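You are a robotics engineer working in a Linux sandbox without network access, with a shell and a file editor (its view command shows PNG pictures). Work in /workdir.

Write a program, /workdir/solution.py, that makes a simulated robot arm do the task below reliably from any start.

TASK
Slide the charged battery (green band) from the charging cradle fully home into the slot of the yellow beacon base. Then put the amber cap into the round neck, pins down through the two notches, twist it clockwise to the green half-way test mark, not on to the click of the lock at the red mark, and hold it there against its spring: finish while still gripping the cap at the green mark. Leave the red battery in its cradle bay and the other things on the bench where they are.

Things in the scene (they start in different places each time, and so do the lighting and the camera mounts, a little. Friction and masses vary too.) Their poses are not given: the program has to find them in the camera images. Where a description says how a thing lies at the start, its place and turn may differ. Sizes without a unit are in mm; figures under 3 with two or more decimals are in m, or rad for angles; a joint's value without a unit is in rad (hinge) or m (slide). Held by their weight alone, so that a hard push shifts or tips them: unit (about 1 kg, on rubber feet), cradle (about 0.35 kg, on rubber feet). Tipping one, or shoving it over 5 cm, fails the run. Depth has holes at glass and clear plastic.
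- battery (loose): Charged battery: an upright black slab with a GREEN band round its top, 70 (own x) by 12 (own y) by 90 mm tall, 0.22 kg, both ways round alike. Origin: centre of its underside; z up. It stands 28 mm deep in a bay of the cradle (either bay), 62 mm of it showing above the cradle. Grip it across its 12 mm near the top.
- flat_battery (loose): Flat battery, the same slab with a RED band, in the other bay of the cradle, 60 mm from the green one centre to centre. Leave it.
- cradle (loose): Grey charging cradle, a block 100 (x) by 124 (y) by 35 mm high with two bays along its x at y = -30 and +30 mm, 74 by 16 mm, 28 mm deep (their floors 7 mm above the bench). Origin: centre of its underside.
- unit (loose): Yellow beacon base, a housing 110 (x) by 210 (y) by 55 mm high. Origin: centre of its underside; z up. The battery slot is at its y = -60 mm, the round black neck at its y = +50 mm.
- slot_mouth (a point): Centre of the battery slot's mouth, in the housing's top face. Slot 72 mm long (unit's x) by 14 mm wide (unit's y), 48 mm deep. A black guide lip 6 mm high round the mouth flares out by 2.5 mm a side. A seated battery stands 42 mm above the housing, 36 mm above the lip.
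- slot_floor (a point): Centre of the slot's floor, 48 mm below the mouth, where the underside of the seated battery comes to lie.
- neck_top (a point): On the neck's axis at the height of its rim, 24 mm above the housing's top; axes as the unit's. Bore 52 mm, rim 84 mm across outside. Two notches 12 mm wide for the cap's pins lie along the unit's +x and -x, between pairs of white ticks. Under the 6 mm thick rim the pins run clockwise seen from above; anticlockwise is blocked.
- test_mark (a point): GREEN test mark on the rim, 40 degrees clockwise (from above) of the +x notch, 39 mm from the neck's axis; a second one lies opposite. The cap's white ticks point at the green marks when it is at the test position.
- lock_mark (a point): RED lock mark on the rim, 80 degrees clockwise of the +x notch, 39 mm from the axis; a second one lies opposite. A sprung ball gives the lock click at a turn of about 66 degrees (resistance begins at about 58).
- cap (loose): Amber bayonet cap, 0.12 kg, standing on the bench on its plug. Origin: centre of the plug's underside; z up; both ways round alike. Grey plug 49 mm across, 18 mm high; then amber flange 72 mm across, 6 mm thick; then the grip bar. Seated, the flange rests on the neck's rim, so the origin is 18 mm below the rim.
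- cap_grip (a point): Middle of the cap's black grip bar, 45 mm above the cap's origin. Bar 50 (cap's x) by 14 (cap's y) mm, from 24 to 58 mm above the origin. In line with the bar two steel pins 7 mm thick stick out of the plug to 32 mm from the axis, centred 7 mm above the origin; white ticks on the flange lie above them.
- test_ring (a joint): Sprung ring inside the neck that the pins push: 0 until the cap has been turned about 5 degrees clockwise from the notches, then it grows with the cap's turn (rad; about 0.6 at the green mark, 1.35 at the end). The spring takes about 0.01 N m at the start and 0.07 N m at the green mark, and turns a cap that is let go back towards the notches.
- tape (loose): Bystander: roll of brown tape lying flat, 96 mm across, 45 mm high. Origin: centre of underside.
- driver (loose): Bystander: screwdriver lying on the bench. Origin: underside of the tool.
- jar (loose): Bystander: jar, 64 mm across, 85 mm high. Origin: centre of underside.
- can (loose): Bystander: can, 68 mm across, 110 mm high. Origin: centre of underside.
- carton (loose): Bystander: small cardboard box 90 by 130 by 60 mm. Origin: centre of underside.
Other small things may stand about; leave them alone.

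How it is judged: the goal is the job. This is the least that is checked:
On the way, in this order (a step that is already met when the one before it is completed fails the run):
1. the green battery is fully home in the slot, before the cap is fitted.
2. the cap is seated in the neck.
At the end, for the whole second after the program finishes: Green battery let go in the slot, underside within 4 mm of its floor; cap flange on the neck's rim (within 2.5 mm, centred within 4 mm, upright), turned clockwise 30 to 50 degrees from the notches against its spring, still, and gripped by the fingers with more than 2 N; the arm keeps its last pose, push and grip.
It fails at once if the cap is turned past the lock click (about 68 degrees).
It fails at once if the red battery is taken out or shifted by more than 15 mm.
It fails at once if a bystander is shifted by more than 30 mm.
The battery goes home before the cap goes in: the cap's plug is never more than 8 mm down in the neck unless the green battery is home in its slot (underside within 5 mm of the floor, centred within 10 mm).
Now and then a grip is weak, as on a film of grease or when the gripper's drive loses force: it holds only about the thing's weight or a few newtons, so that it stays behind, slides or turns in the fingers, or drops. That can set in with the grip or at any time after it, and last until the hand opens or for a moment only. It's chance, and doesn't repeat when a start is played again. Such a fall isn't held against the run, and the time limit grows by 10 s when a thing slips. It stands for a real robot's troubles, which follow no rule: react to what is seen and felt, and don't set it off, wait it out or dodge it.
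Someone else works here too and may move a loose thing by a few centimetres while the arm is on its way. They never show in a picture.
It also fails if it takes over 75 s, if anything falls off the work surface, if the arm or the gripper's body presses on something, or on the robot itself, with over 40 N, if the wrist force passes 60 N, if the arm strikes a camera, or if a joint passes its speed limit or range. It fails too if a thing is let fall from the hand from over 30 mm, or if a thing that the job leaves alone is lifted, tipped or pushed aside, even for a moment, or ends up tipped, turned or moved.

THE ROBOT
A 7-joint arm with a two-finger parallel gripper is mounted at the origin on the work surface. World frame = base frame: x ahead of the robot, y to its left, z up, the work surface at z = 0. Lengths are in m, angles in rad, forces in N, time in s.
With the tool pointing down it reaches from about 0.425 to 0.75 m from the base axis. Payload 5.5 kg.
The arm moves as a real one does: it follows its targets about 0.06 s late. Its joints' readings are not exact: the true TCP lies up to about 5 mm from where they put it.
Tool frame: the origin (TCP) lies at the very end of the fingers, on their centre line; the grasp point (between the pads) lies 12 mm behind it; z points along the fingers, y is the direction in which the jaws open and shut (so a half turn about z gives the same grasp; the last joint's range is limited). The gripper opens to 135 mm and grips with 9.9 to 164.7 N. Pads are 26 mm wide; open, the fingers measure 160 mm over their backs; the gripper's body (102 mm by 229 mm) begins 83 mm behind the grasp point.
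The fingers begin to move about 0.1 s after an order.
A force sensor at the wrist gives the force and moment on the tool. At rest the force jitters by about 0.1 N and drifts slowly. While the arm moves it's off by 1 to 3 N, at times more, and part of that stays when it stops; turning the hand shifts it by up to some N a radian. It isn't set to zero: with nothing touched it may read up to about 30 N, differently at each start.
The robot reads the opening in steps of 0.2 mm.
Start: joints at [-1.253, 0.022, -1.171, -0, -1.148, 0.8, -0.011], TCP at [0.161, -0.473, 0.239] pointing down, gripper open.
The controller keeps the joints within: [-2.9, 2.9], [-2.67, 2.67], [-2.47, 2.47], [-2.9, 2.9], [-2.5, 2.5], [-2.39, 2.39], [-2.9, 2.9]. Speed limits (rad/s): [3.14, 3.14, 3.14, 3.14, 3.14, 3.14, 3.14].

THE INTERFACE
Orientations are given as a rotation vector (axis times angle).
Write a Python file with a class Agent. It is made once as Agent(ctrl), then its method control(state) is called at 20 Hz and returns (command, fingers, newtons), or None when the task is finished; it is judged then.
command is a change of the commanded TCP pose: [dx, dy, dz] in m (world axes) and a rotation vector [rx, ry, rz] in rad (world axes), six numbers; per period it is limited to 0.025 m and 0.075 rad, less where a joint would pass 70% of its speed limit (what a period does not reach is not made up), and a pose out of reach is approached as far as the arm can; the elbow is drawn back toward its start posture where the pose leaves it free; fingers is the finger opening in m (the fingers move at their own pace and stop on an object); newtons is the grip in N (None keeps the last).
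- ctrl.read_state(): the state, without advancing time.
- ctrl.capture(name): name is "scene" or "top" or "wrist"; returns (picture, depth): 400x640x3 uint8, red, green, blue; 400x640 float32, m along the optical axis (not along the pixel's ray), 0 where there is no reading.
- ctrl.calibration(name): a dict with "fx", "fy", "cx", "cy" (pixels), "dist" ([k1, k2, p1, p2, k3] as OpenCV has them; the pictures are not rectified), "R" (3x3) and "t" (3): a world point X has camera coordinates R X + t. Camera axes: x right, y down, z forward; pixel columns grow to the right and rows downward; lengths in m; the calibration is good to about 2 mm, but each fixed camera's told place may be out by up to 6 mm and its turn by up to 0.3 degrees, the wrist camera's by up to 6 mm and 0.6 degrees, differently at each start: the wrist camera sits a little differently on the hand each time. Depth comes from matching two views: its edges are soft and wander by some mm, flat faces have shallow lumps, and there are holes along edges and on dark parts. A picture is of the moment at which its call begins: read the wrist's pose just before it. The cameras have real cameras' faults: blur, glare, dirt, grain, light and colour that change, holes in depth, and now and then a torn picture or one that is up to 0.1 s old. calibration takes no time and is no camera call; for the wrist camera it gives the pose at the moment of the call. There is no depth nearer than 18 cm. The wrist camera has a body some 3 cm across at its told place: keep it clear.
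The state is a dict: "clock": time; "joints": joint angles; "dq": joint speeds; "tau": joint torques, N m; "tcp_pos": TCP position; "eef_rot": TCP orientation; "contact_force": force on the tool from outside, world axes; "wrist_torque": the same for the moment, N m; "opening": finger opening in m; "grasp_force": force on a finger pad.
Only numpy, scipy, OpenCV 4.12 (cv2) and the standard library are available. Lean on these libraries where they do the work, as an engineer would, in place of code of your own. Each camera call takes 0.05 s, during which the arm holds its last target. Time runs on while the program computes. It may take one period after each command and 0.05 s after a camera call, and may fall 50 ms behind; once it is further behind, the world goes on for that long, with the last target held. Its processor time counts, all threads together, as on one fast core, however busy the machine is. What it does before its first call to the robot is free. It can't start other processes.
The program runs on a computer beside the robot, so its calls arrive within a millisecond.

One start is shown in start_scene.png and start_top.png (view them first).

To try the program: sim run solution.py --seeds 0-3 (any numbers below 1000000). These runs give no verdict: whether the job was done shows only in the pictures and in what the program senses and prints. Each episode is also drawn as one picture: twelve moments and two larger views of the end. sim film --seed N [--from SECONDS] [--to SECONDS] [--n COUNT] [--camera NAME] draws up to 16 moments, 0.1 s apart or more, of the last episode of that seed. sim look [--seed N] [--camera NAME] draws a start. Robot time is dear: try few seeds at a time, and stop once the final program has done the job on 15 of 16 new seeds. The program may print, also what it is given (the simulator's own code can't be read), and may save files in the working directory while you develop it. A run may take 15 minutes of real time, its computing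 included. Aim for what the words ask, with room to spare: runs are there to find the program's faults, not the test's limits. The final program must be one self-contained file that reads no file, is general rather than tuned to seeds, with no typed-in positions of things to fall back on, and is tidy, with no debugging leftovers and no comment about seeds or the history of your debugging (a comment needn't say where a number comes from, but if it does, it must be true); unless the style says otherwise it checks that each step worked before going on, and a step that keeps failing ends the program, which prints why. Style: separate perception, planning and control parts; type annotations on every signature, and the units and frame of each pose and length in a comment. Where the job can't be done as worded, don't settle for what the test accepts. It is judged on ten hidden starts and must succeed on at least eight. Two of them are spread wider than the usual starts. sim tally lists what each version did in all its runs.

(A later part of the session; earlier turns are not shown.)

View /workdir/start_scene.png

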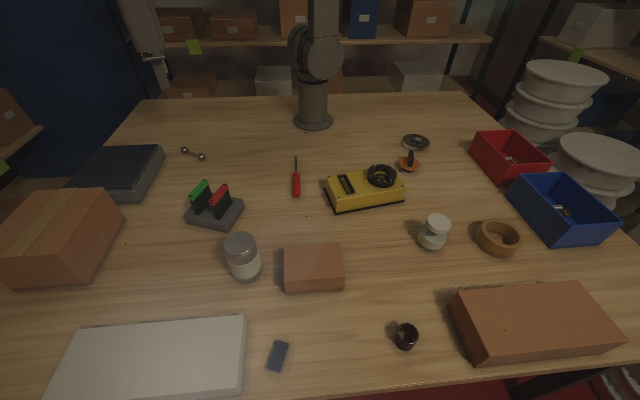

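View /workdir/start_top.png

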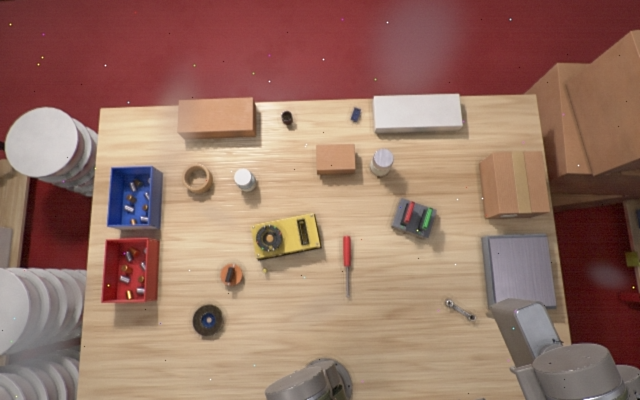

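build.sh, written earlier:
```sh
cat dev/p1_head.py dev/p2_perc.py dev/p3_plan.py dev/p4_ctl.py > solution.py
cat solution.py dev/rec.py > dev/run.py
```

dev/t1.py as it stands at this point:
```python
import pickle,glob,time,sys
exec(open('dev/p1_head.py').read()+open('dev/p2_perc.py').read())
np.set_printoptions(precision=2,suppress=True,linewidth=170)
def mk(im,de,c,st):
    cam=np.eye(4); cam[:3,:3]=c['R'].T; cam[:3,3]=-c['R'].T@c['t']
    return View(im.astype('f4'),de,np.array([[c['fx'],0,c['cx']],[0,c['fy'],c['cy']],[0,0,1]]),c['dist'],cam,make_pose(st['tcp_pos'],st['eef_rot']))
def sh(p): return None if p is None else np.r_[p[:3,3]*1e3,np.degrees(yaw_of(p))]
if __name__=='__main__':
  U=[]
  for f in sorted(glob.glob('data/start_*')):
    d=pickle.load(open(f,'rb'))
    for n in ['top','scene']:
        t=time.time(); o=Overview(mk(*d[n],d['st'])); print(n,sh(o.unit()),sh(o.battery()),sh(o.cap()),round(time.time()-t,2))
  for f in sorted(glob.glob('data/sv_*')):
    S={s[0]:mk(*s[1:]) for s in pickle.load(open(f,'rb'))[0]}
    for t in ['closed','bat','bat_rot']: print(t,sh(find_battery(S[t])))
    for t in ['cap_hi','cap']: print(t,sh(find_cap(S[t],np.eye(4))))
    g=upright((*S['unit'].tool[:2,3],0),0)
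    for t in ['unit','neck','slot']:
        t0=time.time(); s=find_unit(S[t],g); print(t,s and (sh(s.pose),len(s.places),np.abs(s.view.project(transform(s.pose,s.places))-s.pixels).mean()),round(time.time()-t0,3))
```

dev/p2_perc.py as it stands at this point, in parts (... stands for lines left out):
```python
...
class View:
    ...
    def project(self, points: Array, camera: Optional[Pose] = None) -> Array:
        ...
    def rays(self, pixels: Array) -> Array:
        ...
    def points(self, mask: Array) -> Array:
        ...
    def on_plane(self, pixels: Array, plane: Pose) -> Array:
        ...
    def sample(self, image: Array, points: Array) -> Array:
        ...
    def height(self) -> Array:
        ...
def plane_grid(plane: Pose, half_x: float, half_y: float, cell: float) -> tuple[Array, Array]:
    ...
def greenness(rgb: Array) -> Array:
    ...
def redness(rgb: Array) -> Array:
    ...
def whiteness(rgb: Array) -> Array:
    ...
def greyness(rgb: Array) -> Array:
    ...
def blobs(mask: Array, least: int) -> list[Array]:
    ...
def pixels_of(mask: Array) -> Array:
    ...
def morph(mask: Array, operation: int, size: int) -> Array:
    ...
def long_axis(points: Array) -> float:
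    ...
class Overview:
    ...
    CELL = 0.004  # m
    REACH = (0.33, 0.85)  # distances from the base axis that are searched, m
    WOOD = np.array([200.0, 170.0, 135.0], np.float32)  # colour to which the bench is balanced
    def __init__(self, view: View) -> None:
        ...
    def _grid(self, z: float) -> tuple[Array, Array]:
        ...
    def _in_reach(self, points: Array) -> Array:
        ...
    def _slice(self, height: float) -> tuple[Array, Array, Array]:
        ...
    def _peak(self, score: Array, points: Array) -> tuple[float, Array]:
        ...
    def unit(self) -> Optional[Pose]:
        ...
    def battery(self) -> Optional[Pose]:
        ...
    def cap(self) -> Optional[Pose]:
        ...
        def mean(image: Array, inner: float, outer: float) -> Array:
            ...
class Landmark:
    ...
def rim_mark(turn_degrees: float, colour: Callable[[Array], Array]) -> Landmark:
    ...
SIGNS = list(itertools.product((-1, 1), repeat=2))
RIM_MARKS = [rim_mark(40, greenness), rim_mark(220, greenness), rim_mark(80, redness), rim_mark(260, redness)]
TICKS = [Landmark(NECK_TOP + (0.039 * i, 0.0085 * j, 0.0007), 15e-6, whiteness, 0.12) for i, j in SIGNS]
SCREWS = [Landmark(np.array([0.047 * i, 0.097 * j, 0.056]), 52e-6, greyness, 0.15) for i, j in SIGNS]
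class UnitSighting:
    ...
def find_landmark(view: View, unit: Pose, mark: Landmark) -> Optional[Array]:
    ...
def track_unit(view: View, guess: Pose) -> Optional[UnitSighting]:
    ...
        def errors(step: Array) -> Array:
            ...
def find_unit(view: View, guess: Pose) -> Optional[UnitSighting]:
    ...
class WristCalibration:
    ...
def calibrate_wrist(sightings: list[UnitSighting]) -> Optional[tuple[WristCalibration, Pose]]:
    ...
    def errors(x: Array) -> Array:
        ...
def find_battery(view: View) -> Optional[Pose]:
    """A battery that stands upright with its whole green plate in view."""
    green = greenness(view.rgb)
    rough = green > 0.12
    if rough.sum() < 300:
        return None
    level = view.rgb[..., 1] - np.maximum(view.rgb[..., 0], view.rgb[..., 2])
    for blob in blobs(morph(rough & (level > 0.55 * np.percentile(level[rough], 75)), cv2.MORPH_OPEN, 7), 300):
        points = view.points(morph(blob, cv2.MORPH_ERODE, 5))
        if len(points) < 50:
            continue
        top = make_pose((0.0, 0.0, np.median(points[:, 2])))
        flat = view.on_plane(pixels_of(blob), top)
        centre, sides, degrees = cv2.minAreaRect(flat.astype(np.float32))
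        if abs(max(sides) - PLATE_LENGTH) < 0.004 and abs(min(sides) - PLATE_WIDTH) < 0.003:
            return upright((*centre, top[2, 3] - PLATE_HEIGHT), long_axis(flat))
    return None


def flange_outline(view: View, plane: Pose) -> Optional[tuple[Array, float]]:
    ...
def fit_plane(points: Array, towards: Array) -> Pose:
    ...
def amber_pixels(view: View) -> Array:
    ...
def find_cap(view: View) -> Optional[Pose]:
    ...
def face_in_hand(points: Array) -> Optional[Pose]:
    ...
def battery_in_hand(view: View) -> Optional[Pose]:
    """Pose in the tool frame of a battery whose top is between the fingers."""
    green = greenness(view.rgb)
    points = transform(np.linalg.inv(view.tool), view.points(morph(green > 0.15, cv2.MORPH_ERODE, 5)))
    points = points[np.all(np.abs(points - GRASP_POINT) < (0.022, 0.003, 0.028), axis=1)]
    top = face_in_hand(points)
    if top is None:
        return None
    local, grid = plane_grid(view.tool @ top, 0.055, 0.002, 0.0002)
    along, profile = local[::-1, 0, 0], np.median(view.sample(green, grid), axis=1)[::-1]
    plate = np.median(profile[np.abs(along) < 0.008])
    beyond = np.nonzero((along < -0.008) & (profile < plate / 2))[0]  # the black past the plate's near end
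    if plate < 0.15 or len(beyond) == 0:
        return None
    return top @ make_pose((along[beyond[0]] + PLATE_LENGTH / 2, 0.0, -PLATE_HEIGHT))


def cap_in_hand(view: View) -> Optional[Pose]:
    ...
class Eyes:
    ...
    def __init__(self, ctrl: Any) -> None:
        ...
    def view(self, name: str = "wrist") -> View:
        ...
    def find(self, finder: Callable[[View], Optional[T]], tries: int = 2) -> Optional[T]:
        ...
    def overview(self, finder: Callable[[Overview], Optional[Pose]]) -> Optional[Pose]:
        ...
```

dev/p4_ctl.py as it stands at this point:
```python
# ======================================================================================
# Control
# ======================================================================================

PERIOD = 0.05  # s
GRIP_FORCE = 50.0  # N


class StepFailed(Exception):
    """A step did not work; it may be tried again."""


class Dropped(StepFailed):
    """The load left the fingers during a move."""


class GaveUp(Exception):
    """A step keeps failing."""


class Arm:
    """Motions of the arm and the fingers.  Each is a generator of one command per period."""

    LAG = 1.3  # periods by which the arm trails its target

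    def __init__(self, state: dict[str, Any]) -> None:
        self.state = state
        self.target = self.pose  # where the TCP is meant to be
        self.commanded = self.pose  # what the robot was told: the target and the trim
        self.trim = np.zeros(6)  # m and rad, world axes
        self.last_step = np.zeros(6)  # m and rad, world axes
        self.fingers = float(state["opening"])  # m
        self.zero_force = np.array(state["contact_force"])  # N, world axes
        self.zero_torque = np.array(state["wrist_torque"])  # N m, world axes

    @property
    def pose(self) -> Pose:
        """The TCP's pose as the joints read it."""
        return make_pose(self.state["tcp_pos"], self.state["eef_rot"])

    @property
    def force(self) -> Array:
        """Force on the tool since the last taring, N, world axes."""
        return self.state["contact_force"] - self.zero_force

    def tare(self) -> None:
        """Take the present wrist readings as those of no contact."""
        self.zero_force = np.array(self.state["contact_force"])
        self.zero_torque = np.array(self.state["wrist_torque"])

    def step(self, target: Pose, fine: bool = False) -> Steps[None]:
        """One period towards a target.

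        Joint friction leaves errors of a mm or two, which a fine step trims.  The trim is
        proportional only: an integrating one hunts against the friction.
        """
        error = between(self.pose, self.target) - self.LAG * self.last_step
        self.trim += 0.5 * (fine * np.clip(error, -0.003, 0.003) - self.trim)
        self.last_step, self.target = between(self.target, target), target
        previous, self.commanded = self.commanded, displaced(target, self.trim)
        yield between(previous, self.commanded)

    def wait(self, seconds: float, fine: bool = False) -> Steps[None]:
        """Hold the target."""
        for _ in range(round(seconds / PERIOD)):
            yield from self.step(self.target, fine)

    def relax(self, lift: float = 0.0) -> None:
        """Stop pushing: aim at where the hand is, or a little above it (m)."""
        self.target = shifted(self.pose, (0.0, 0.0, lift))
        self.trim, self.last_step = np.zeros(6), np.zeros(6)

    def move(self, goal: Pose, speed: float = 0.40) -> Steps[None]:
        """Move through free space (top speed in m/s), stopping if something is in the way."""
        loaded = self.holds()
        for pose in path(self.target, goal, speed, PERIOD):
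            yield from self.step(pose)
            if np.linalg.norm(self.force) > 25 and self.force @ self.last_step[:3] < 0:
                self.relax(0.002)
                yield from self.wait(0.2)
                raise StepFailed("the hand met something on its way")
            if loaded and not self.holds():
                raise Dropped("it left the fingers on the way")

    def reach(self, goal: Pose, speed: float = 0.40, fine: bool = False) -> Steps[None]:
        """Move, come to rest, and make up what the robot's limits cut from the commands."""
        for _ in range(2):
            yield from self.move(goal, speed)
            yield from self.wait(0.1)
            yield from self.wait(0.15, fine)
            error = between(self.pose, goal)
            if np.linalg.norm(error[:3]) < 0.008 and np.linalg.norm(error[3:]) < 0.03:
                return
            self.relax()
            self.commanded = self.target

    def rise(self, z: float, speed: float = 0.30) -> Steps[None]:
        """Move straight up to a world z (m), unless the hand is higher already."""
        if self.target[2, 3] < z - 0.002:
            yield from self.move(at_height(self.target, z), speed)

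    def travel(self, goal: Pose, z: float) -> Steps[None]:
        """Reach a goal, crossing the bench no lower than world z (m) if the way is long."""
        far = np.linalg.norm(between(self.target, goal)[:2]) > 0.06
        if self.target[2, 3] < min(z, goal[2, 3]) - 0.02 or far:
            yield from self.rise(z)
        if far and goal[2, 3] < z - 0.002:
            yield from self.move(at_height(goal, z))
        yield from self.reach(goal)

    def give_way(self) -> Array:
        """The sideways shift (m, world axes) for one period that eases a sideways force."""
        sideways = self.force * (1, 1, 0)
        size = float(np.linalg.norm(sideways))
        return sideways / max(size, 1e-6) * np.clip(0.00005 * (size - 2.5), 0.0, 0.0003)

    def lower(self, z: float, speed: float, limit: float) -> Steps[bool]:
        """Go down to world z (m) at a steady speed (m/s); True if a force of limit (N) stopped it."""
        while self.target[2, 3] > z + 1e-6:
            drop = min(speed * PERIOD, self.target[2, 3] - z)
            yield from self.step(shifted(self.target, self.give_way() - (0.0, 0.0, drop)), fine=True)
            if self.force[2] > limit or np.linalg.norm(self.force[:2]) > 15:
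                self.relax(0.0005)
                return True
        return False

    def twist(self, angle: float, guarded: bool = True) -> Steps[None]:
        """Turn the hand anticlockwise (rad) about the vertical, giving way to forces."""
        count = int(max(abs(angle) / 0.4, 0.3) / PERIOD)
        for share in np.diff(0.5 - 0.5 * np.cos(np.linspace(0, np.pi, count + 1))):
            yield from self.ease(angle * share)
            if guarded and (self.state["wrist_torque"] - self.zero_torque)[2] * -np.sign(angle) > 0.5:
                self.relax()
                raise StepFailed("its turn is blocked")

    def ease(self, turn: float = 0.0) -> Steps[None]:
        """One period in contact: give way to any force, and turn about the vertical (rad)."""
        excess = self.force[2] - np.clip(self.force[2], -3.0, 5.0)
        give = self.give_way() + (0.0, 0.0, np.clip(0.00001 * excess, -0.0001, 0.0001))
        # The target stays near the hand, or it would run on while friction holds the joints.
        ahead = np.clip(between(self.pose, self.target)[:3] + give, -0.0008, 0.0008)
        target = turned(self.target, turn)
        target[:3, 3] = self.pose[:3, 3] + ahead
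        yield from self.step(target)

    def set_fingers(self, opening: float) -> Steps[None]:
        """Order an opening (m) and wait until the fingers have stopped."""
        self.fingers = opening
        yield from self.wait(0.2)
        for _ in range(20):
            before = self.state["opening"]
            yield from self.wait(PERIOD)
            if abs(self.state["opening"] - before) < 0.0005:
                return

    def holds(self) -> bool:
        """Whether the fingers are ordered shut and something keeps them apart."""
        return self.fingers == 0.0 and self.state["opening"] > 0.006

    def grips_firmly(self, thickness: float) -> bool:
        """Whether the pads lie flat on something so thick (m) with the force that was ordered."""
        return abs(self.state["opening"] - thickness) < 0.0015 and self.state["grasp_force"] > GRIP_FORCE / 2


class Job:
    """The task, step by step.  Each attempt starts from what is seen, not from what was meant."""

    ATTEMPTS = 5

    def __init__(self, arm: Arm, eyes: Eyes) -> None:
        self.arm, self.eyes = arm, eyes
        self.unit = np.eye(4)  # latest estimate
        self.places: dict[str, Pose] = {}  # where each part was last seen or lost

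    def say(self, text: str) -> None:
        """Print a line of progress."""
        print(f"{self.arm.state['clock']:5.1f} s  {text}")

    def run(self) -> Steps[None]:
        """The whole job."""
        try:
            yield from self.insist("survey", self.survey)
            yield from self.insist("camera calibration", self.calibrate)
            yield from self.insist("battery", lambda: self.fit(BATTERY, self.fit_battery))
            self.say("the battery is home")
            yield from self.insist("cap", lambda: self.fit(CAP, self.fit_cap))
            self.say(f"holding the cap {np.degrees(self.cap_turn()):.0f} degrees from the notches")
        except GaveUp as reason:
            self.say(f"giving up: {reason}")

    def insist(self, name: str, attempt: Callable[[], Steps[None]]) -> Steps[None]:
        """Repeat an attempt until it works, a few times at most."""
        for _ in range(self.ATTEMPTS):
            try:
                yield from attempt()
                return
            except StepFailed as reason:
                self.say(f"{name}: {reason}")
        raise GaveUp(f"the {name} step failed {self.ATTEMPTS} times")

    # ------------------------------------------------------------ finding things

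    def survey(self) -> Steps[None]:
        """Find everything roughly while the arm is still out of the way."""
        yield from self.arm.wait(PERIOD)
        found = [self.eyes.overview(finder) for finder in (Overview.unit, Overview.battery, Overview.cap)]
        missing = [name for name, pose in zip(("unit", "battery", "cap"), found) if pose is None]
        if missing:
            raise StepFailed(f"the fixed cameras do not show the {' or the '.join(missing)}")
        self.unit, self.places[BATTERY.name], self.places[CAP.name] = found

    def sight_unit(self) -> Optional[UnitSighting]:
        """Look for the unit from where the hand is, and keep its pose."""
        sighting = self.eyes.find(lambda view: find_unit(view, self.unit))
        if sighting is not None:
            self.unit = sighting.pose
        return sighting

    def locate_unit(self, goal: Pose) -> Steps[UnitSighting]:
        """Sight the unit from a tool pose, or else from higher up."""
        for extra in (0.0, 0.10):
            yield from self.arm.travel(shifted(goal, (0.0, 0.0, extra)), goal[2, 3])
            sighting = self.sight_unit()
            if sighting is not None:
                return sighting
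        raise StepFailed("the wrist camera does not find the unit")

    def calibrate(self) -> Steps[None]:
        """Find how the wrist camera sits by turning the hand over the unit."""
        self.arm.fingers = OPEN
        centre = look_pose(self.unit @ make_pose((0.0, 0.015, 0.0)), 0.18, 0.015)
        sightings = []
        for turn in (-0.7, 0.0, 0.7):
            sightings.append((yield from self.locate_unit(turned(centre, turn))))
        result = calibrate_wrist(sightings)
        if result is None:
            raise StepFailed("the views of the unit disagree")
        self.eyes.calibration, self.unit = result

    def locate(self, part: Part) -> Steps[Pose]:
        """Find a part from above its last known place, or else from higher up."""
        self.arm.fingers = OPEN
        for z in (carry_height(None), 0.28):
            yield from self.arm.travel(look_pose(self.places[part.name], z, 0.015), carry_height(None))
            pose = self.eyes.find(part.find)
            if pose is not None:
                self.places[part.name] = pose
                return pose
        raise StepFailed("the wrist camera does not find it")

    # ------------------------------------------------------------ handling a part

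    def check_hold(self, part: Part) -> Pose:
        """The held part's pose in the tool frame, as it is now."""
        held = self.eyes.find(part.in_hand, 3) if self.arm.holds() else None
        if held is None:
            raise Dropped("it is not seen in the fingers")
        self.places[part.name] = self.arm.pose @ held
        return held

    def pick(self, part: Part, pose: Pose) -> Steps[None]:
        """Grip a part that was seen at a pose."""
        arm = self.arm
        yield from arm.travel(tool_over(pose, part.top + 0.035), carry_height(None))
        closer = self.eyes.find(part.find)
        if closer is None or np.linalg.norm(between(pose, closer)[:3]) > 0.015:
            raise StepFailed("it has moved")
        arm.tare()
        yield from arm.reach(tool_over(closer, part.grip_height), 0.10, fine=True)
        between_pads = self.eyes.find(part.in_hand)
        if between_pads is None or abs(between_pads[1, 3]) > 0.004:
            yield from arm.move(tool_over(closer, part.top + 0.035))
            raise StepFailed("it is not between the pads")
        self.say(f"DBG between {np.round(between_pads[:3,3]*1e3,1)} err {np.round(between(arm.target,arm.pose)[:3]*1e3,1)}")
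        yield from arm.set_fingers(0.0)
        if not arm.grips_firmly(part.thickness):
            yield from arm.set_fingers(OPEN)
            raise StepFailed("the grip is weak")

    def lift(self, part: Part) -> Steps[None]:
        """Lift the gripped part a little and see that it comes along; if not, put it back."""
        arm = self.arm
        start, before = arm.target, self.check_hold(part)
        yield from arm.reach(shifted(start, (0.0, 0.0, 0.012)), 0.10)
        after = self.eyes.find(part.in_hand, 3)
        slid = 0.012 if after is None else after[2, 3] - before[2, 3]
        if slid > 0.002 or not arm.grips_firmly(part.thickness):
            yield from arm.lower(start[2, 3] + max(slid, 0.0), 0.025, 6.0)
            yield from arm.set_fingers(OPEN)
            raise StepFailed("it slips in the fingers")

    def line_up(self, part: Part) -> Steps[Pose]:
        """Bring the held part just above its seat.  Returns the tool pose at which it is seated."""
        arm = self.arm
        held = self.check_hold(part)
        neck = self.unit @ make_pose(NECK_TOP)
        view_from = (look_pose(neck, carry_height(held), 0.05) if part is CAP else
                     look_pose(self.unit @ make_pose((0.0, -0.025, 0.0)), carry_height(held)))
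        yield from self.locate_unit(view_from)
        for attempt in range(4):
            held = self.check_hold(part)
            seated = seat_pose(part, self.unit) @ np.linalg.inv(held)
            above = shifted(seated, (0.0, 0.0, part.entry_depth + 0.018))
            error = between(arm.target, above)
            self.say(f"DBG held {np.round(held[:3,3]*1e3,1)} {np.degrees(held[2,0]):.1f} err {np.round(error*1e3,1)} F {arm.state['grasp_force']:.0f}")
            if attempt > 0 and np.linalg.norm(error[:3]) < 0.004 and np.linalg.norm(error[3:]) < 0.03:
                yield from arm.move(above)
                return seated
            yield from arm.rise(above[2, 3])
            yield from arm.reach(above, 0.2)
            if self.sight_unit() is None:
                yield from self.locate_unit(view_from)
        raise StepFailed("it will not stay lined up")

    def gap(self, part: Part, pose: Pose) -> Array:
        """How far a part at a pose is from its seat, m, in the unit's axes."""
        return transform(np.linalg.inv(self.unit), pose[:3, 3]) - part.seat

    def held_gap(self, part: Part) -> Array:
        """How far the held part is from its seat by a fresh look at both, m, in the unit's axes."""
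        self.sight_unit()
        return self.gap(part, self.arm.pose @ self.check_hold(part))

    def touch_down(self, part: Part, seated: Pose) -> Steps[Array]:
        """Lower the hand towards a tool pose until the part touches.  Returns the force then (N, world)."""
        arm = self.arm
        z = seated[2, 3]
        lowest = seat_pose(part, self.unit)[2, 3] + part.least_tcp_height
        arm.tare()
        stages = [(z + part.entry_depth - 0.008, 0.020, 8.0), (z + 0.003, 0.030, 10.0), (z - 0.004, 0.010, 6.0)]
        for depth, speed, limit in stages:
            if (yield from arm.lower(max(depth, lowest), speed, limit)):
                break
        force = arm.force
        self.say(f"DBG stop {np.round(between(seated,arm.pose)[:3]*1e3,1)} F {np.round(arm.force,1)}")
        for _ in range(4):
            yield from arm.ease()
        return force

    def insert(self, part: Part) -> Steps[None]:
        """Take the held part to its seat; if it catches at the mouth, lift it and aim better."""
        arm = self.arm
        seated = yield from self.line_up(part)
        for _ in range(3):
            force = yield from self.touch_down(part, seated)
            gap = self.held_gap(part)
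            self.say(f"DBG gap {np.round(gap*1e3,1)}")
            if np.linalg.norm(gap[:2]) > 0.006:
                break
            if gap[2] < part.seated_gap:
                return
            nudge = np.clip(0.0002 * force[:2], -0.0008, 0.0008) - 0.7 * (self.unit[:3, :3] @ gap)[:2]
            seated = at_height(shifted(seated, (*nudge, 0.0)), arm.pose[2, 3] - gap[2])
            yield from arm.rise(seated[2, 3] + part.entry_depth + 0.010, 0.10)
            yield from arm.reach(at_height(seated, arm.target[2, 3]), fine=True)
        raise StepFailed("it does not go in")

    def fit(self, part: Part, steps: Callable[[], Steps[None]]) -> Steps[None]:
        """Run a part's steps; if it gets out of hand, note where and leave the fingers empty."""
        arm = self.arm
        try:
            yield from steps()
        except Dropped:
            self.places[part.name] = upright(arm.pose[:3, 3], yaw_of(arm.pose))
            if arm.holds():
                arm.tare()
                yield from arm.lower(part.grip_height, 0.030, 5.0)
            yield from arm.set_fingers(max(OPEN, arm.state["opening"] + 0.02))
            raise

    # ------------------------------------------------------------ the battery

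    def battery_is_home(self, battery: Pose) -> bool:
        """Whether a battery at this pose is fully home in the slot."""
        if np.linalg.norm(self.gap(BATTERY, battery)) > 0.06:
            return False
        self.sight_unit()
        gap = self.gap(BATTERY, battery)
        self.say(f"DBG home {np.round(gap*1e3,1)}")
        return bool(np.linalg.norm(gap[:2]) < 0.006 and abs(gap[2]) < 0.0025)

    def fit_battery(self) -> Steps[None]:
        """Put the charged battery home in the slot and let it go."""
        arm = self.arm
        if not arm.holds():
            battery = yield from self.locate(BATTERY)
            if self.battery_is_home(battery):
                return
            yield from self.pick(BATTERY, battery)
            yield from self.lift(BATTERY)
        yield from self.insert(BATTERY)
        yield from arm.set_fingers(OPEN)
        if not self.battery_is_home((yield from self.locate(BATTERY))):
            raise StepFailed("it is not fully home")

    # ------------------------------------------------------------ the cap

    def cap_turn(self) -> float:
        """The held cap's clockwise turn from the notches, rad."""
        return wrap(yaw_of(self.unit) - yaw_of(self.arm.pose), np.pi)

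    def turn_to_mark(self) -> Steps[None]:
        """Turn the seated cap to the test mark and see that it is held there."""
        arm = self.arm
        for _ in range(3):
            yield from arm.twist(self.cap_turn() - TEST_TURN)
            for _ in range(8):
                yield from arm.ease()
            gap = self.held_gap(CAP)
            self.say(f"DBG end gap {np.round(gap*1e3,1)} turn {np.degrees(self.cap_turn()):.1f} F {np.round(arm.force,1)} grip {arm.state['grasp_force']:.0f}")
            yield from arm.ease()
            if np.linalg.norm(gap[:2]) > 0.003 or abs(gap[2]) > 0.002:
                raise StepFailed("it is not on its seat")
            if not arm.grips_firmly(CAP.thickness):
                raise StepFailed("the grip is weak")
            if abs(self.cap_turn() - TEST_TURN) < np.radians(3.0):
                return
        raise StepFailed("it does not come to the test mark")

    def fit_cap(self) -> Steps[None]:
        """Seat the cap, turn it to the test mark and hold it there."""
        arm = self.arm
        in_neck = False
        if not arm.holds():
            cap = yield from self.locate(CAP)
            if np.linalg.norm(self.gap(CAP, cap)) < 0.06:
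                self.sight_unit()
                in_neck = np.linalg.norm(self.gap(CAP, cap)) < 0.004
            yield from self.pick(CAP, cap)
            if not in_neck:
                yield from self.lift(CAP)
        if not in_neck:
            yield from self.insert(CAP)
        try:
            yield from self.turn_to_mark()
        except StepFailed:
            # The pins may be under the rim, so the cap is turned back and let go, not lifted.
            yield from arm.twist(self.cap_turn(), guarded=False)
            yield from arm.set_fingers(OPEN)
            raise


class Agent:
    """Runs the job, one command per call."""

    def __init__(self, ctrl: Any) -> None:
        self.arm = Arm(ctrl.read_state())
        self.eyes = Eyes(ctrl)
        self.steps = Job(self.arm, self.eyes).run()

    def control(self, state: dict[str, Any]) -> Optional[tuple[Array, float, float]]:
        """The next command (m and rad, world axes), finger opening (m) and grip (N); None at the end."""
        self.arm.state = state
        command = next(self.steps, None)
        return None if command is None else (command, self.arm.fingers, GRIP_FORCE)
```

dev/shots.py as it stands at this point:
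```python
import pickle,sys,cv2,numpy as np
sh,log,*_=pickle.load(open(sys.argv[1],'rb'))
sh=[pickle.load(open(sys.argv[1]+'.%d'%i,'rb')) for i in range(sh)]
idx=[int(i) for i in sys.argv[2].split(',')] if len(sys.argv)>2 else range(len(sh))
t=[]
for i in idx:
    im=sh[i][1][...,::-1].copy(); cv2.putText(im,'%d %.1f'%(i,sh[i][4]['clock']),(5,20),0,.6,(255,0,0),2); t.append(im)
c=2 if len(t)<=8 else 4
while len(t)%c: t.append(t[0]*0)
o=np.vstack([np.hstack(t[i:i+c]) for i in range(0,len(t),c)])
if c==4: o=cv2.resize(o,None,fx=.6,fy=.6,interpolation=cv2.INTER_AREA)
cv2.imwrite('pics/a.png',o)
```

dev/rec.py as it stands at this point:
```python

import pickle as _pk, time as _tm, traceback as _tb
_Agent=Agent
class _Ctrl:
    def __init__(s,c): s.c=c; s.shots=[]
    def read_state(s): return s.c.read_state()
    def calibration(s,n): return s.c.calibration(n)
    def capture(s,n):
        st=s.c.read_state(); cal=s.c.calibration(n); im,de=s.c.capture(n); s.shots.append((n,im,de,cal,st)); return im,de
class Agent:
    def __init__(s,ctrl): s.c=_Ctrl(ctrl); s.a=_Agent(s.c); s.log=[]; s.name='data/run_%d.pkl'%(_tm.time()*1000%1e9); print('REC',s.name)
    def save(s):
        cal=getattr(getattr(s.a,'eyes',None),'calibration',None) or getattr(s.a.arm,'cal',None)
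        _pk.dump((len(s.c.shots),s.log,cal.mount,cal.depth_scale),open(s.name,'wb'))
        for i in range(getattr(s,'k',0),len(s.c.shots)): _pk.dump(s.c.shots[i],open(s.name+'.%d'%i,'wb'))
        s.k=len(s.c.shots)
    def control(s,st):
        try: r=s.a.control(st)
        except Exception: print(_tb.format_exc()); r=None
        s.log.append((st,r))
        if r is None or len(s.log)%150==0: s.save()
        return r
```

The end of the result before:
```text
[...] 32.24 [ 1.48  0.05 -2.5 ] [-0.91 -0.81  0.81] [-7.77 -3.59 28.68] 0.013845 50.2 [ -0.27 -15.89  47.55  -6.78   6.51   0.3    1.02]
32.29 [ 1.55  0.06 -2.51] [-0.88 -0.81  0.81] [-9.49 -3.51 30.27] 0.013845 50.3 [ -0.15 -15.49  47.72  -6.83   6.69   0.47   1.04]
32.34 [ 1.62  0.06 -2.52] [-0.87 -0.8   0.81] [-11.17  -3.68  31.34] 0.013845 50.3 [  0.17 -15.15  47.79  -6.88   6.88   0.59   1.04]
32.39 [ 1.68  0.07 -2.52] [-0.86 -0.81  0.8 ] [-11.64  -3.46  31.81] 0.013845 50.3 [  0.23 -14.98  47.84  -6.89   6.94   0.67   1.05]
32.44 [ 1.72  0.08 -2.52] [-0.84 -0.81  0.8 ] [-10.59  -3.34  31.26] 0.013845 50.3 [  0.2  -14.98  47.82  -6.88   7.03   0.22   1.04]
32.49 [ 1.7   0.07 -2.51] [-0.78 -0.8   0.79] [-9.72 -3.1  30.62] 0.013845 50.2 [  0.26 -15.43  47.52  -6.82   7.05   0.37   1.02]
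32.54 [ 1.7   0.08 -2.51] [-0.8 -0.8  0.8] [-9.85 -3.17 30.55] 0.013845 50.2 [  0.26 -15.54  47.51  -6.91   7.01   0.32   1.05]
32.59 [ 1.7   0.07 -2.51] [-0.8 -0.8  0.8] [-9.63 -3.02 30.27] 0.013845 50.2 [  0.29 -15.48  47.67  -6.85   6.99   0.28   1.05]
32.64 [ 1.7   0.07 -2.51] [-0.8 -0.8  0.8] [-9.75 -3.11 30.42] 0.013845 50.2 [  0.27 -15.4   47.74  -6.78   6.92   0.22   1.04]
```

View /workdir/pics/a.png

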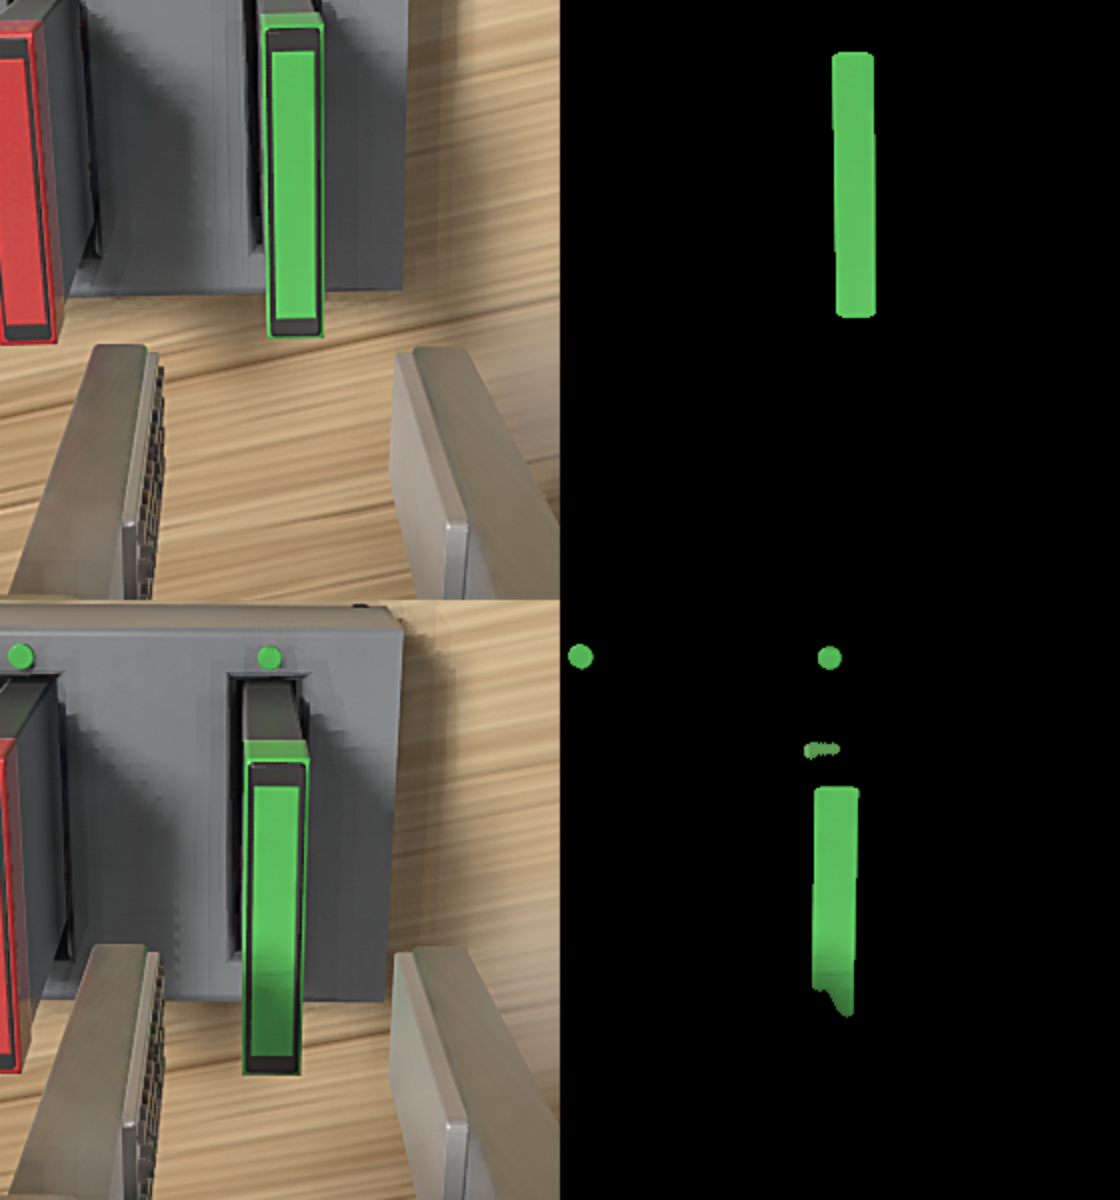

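```bash
cd /workdir; cat > dev/ed.py <<'E'
def sub(f,a,b):
    s=open(f).read(); assert s.count(a)==1,(f,a,s.count(a)); open(f,'w').write(s.replace(a,b))
def cut(f,a,b,new):
    s=open(f).read(); i=s.index(a); j=s.index(b,i) if b else len(s); open(f,'w').write(s[:i]+new+s[j:])
P1,P2,P3,P4='dev/p1_head.py','dev/p2_perc.py','dev/p3_plan.py','dev/p4_ctl.py'
E
python3 - <<'E'
exec(open('dev/ed.py').read())
cut(P2,'    green = greenness(view.rgb)\n    rough','        points = view.points(morph(blob','''    green = cv2.GaussianBlur(greenness(view.rgb), (0, 0), 0.6)
    if np.sum(green > 0.12) < 300:
        return None
    full = np.percentile(green[green > 0.12], 70)
    masks = (morph(green > share * full, cv2.MORPH_OPEN, 7) for share in (0.7, 0.55, 0.85))
    for blob in (blob for mask in masks for blob in blobs(mask, 300)):
''')
sub(P4,'''                self.relax(0.0005)
''','''                self.relax()
''')
cut(P4,'    def give_way(','    def lower(','''    def give_way(self, free: float) -> Array:
        """The shift for one period (m, world axes) that eases a sideways force of over free (N)."""
        sideways = self.force * (1, 1, 0)
        size = float(np.linalg.norm(sideways))
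        return sideways / max(size, 1e-6) * np.clip(0.00005 * (size - free), 0.0, 0.0003)

''')
sub(P4,'self.give_way() - (0.0','self.give_way(2.5) - (0.0')
cut(P4,'''        """One period in contact''','    def set_fingers','''        """One period in contact: give way to large forces, and turn (rad) with the last joint alone."""
        excess = self.force[2] - np.clip(self.force[2], -4.0, 18.0)
        give = self.give_way(5.0) + (0.0, 0.0, np.clip(0.00002 * excess, -0.0002, 0.0002))
        # The target stays near the hand, or it would run on while friction holds the joints.
        ahead = np.clip(between(self.pose, self.target)[:3] + give, -0.001, 0.001)
        target = self.target @ upright((0, 0, 0), -turn)
        target[:3, 3] = self.pose[:3, 3] + ahead
        yield from self.step(target)

''')
sub(P4,'Turn the hand anticlockwise (rad) about the vertical, giving way to forces.','Turn the hand about its own axis, anticlockwise from above (rad), giving way to forces.')
E
cat > dev/drop.py <<'E'

_Rec=Agent
class Agent(_Rec):
    """dev only: lets go of the load once, at a random moment of the carry"""
    def control(s,st):
        r=super().control(st)
        if not hasattr(s,'dly'): s.dly=int(np.random.default_rng(int(abs(st['contact_force'][0])*10)+SALT).uniform(2,44)); s.cnt=None
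        if r is None: return r
        if s.cnt is None and r[1]==0 and abs(st['opening']-WHICH)<.0008 and st['tcp_pos'][2]>(.125 if WHICH<.013 else .08): s.cnt=0
        if s.cnt is not None:
            s.cnt+=1
            if s.cnt==s.dly: print('DROP',round(st['clock'],1),np.round(st['tcp_pos'],3))
            if s.dly<=s.cnt<s.dly+5: r=(r[0],WHICH+.003,r[2])
        return r
E
cat >> dev/build.sh <<'E'
(cat dev/run.py; echo "WHICH=.012; SALT=0"; cat dev/drop.py) > dev/drop_bat.py
(cat dev/run.py; echo "WHICH=.014; SALT=0"; cat dev/drop.py) > dev/drop_cap.py
E
sh dev/build.sh; python3 dev/t1.py | grep -e bat -e closed;  F='grep -v -e DBG.held -e drawn -e printed -e DBG.betw -e DBG.gap'; sim run dev/drop_bat.py --seeds 12-15 | cut -c1-250 | $F;  sim run dev/drop_cap.py --seeds 8-11 | cut -c1-250 | $F
```

```text
closed [ 572.98 -254.91    7.    -20.35]
bat [ 572.99 -254.64    6.85  -20.41]
bat_rot [ 574.   -256.23    6.77  -20.51]
seed 12: ran (25.03 s, 0.23 s of it while the program computed)
  peaks (forces smoothed over 0.04 s; joint_speed as a share of its limit): {'wrist_N': 4.63, 'joint_speed': 0.39}
    REC data/run_225032377.pkl
    DROP 13.5 [ 0.59  -0.19   0.197]
     14.4 s  battery: it left the fingers on the way
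     16.4 s  battery: the wrist camera does not find it
     18.8 s  battery: the wrist camera does not find it
     21.2 s  battery: the wrist camera does not find it
     23.6 s  battery: the wrist camera does not find it
     23.6 s  giving up: the battery step failed 5 times
seed 13: ran (43.78 s, 0.53 s of it while the program computed)
  peaks (forces smoothed over 0.04 s; joint_speed as a share of its limit): {'wrist_N': 21.26, 'joint_speed': 0.4}; upsets: ['unit was moved 32 mm at 3.5 s']
    REC data/run_225031843.pkl
    DROP 14.2 [0.565 0.085 0.2  ]
     17.1 s  battery: it is not seen in the fingers
     26.1 s  DBG stop [ 0.3  0.3 -0.2] F [-1.  -0.7  6.3]
     28.0 s  DBG home [0.5 0.4 0.2]
     28.0 s  the battery is home
     39.9 s  DBG stop [ 0.  -0.  -0.2] F [-0.9 -0.5 11. ]
     42.3 s  DBG end gap [ 0.5 -0.7  0.1] turn 39.7 F [ 2.1  0.2 13.7] grip 50
     42.5 s  holding the cap 40 degrees from the notches
seed 14: ran (28.59 s, 0.24 s of it while the program computed)
  peaks (forces smoothed over 0.04 s; joint_speed as a share of its limit): {'wrist_N': 3.6, 'joint_speed': 0.39}
    REC data/run_225031789.pkl
    DROP 12.0 [0.499 0.    0.199]
     17.5 s  battery: it is not seen in the fingers
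     20.0 s  battery: the wrist camera does not find it
     22.4 s  battery: the wrist camera does not find it
     24.8 s  battery: the wrist camera does not find it
     27.2 s  battery: the wrist camera does not find it
     27.2 s  giving up: the battery step failed 5 times
seed 15: ran (39.65 s, 0.2 s of it while the program computed)
  peaks (forces smoothed over 0.04 s; joint_speed as a share of its limit): {'wrist_N': 12.43, 'joint_speed': 0.4}
    REC data/run_225031792.pkl
    DROP 12.6 [ 0.497 -0.036  0.199]
     13.6 s  battery: it left the fingers on the way
     22.7 s  DBG stop [-0.  -0.   0.1] F [-4.7  0.6 10.8]
     24.6 s  DBG home [ 0.9 -0.   0.5]
     24.6 s  the battery is home
     35.8 s  DBG stop [-0.   0.3 -0.6] F [-1.8  0.3  8. ]
     38.2 s  DBG end gap [0.4 0.1 0.5] turn 40.0 F [-2.8  0.3 11.1] grip 50
     38.4 s  holding the cap 40 degrees from the notches
4 run
seed 8: ran (38.66 s, 0.16 s of it while the program computed)
  peaks (forces smoothed over 0.04 s; joint_speed as a share of its limit): {'wrist_N': 13.3, 'joint_speed': 0.4}; upsets: ['unit was moved 16 mm at 2.7 s']
    REC data/run_225285921.pkl
     18.0 s  DBG stop [ 0.2 -0.2  0.3] F [-2.5  0.4 13.3]
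     20.0 s  DBG home [ 1.  -0.4  0.5]
     20.0 s  the battery is home
    DROP 27.3 [0.497 0.25  0.17 ]
     28.3 s  cap: it left the fingers on the way
     30.1 s  cap: the wrist camera does not find it
     32.5 s  cap: the wrist camera does not find it
     34.9 s  cap: the wrist camera does not find it
     37.3 s  cap: the wrist camera does not find it
     37.3 s  giving up: the cap step failed 5 times
seed 9: ran (37.11 s, 0.16 s of it while the program computed)
  peaks (forces smoothed over 0.04 s; joint_speed as a share of its limit): {'wrist_N': 8.82, 'joint_speed': 0.4}; upsets: ['unit was moved 22 mm at 3.1 s']
    REC data/run_225285923.pkl
     17.3 s  DBG stop [0.2 0.3 0.1] F [-0.2 -2.2  9.1]
     19.3 s  DBG home [ 0.5 -0.   0.3]
     19.3 s  the battery is home
    DROP 25.8 [0.438 0.202 0.116]
     26.7 s  cap: it left the fingers on the way
     28.5 s  cap: the wrist camera does not find it
     30.9 s  cap: the wrist camera does not find it
     33.3 s  cap: the wrist camera does not find it
     35.7 s  cap: the wrist camera does not find it
     35.7 s  giving up: the cap step failed 5 times
seed 10: ran (37.23 s, 0.17 s of it while the program computed)
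  peaks (forces smoothed over 0.04 s; joint_speed as a share of its limit): {'wrist_N': 6.65, 'joint_speed': 0.4}
    REC data/run_225285921.pkl
     17.4 s  DBG stop [ 0.1 -0.2  0. ] F [-0.7 -0.5  7. ]
     19.5 s  DBG home [1.  0.4 0.2]
     19.5 s  the battery is home
    DROP 25.9 [0.6   0.155 0.17 ]
     26.8 s  cap: it left the fingers on the way
     28.6 s  cap: the wrist camera does not find it
     31.0 s  cap: the wrist camera does not find it
     33.4 s  cap: the wrist camera does not find it
     35.8 s  cap: the wrist camera does not find it
     35.8 s  giving up: the cap step failed 5 times
seed 11: ran (46.13 s, 0.47 s of it while the program computed)
  peaks (forces smoothed over 0.04 s; joint_speed as a share of its limit): {'wrist_N': 9.59, 'joint_speed': 0.39}
    REC data/run_225285924.pkl
     18.9 s  DBG stop [0.  0.4 0.6] F [-1.3 -0.  11. ]
     20.9 s  DBG home [ 0.7 -0.1  0.6]
     20.9 s  the battery is home
    DROP 27.1 [0.533 0.392 0.155]
     28.1 s  cap: it left the fingers on the way
     32.4 s  cap: it slips in the fingers
     42.3 s  DBG stop [ 0.  -0.  -0.1] F [-0.6  1.4  7.5]
     44.7 s  DBG end gap [ 1.1 -0.4  0. ] turn 39.7 F [ 0.2 -3.4  9.9] grip 50
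     44.8 s  holding the cap 40 degrees from the notches
4 run
Traceback (most recent call last):
  File "/workdir/dev/t1.py", line 17, in <module>
    for t in ['cap_hi','cap']: print(t,sh(find_cap(S[t],np.eye(4))))
                                          ~~~~~~~~^^^^^^^^^^^^^^^^
TypeError: find_cap() takes 1 positional argument but 2 were given
```

```bash
cd /workdir; sed -i "s/_tm.time()\*1000%1e9/_tm.time()*1e6%1e10/" dev/rec.py; python3 - <<'E'
import pickle,glob,cv2,numpy as np
o=[]
for f,t in [('225032377',16),('225031843',17.5),('225031789',19.5),('225031792',13.7),('225285921',28.2),('225285923',28),('225285924',28.2)]:
    S=[pickle.load(open(g,'rb')) for g in glob.glob('data/run_%s.pkl.*'%f)]
    S=sorted([s for s in S if s[4]['clock']>t],key=lambda s:s[4]['clock']); o.append(S[0][1][...,::-1])
o.append(S[-1][1][...,::-1])
cv2.imwrite('pics/a.png',np.vstack([np.hstack(o[i:i+2]) for i in range(0,8,2)]))
E
sim film --seed 8 --from 27.2 --to 30 --n 8; sim film --seed 14 --from 11.9 --to 19 --n 8
```

View /workdir/pics/a.png

```text
picture: /workdir/pics/part_0_8.png
picture: /workdir/pics/part_1_14.png
```

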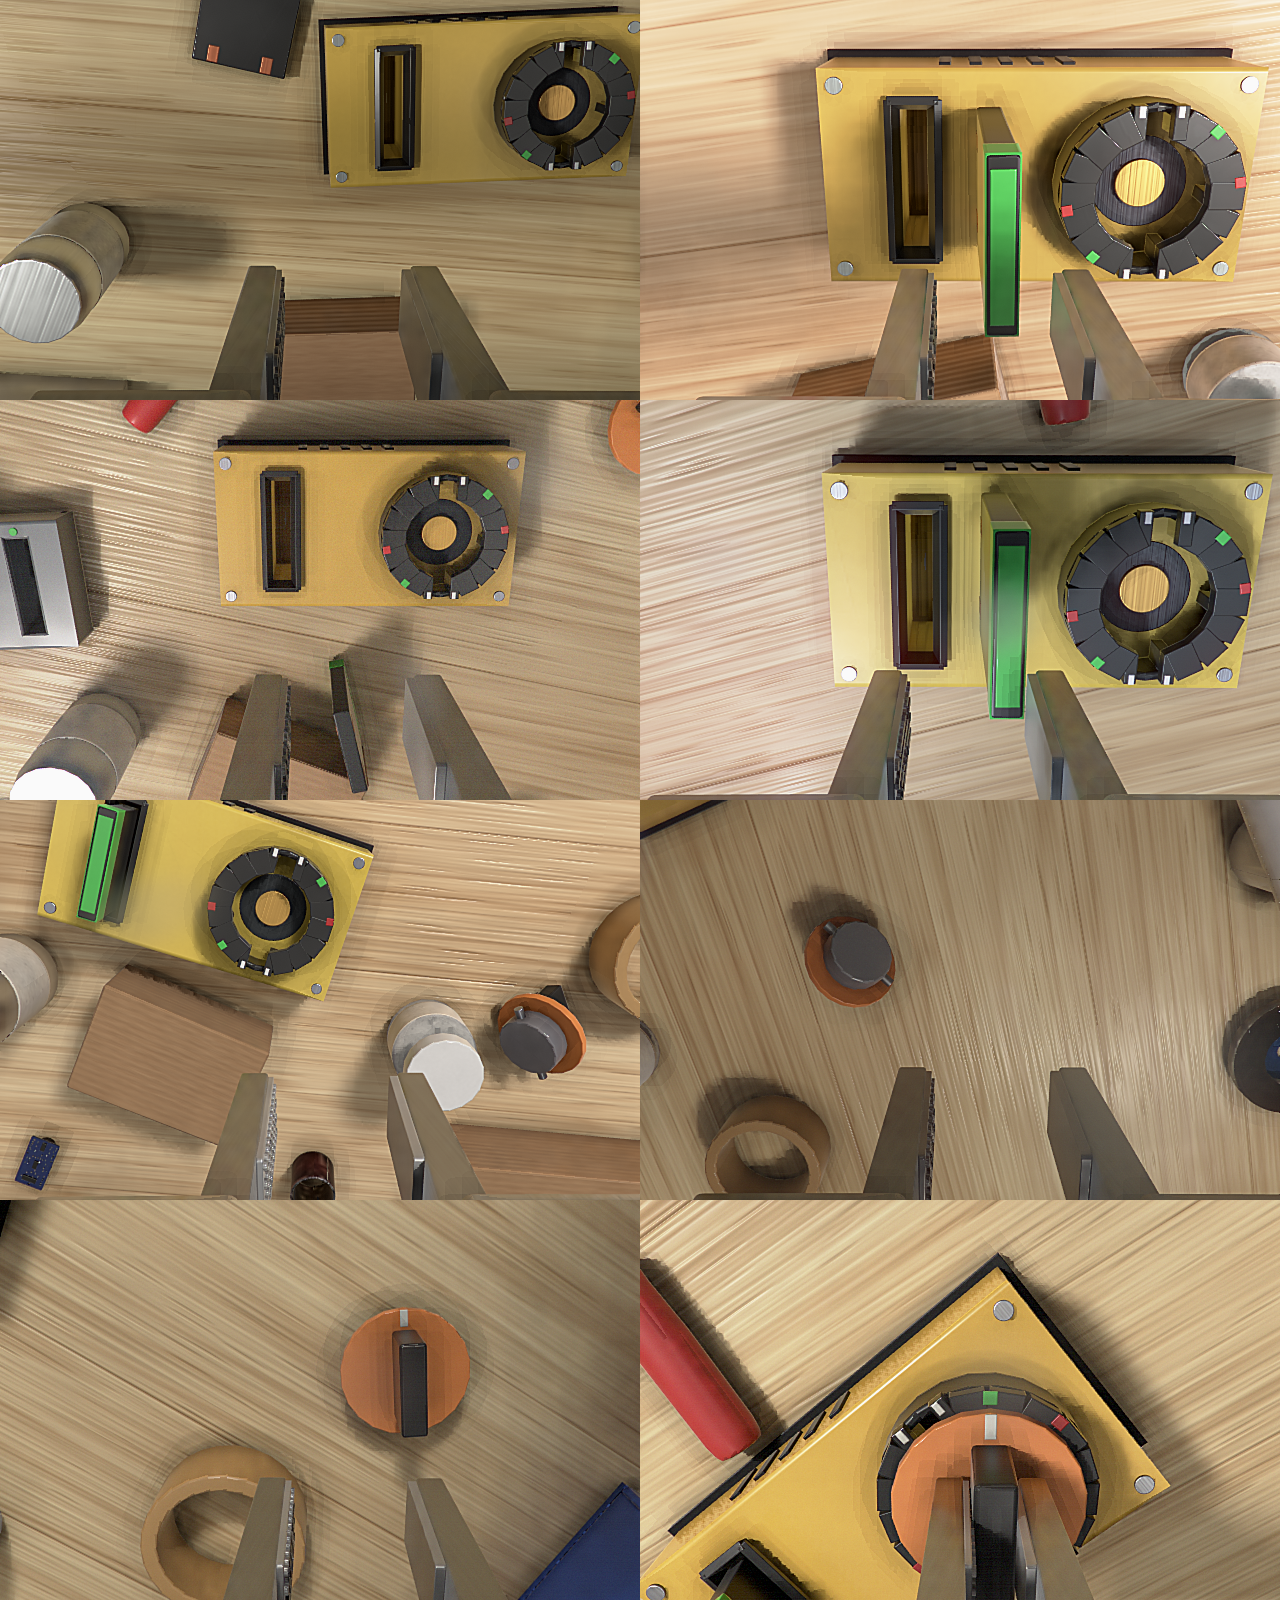

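```bash
cd /workdir; sim film --seed 9 --from 25.8 --to 27.3 --n 16 --camera scene
```

View /workdir/pics/part_0_8.png

```text
picture: /workdir/pics/part_2_9.png
```

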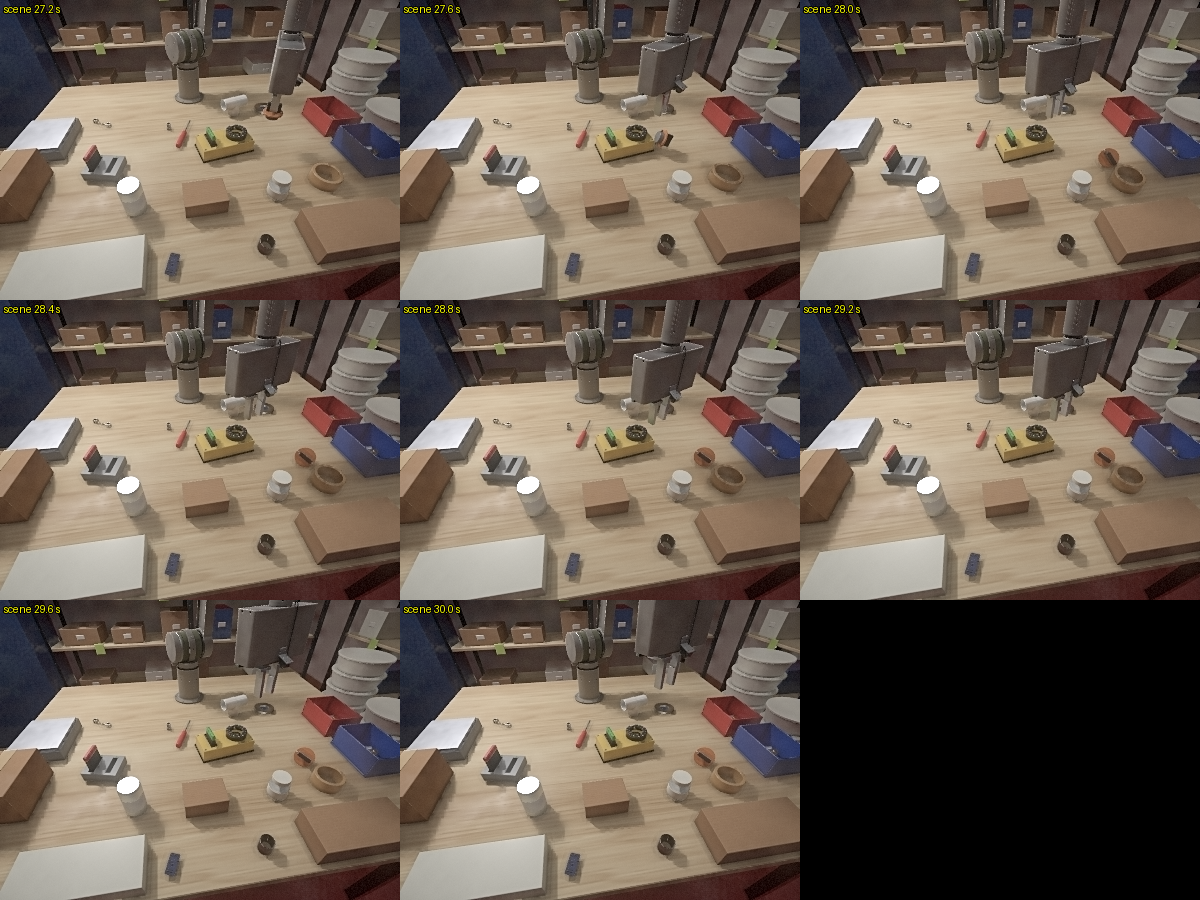

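View /workdir/pics/part_2_9.png

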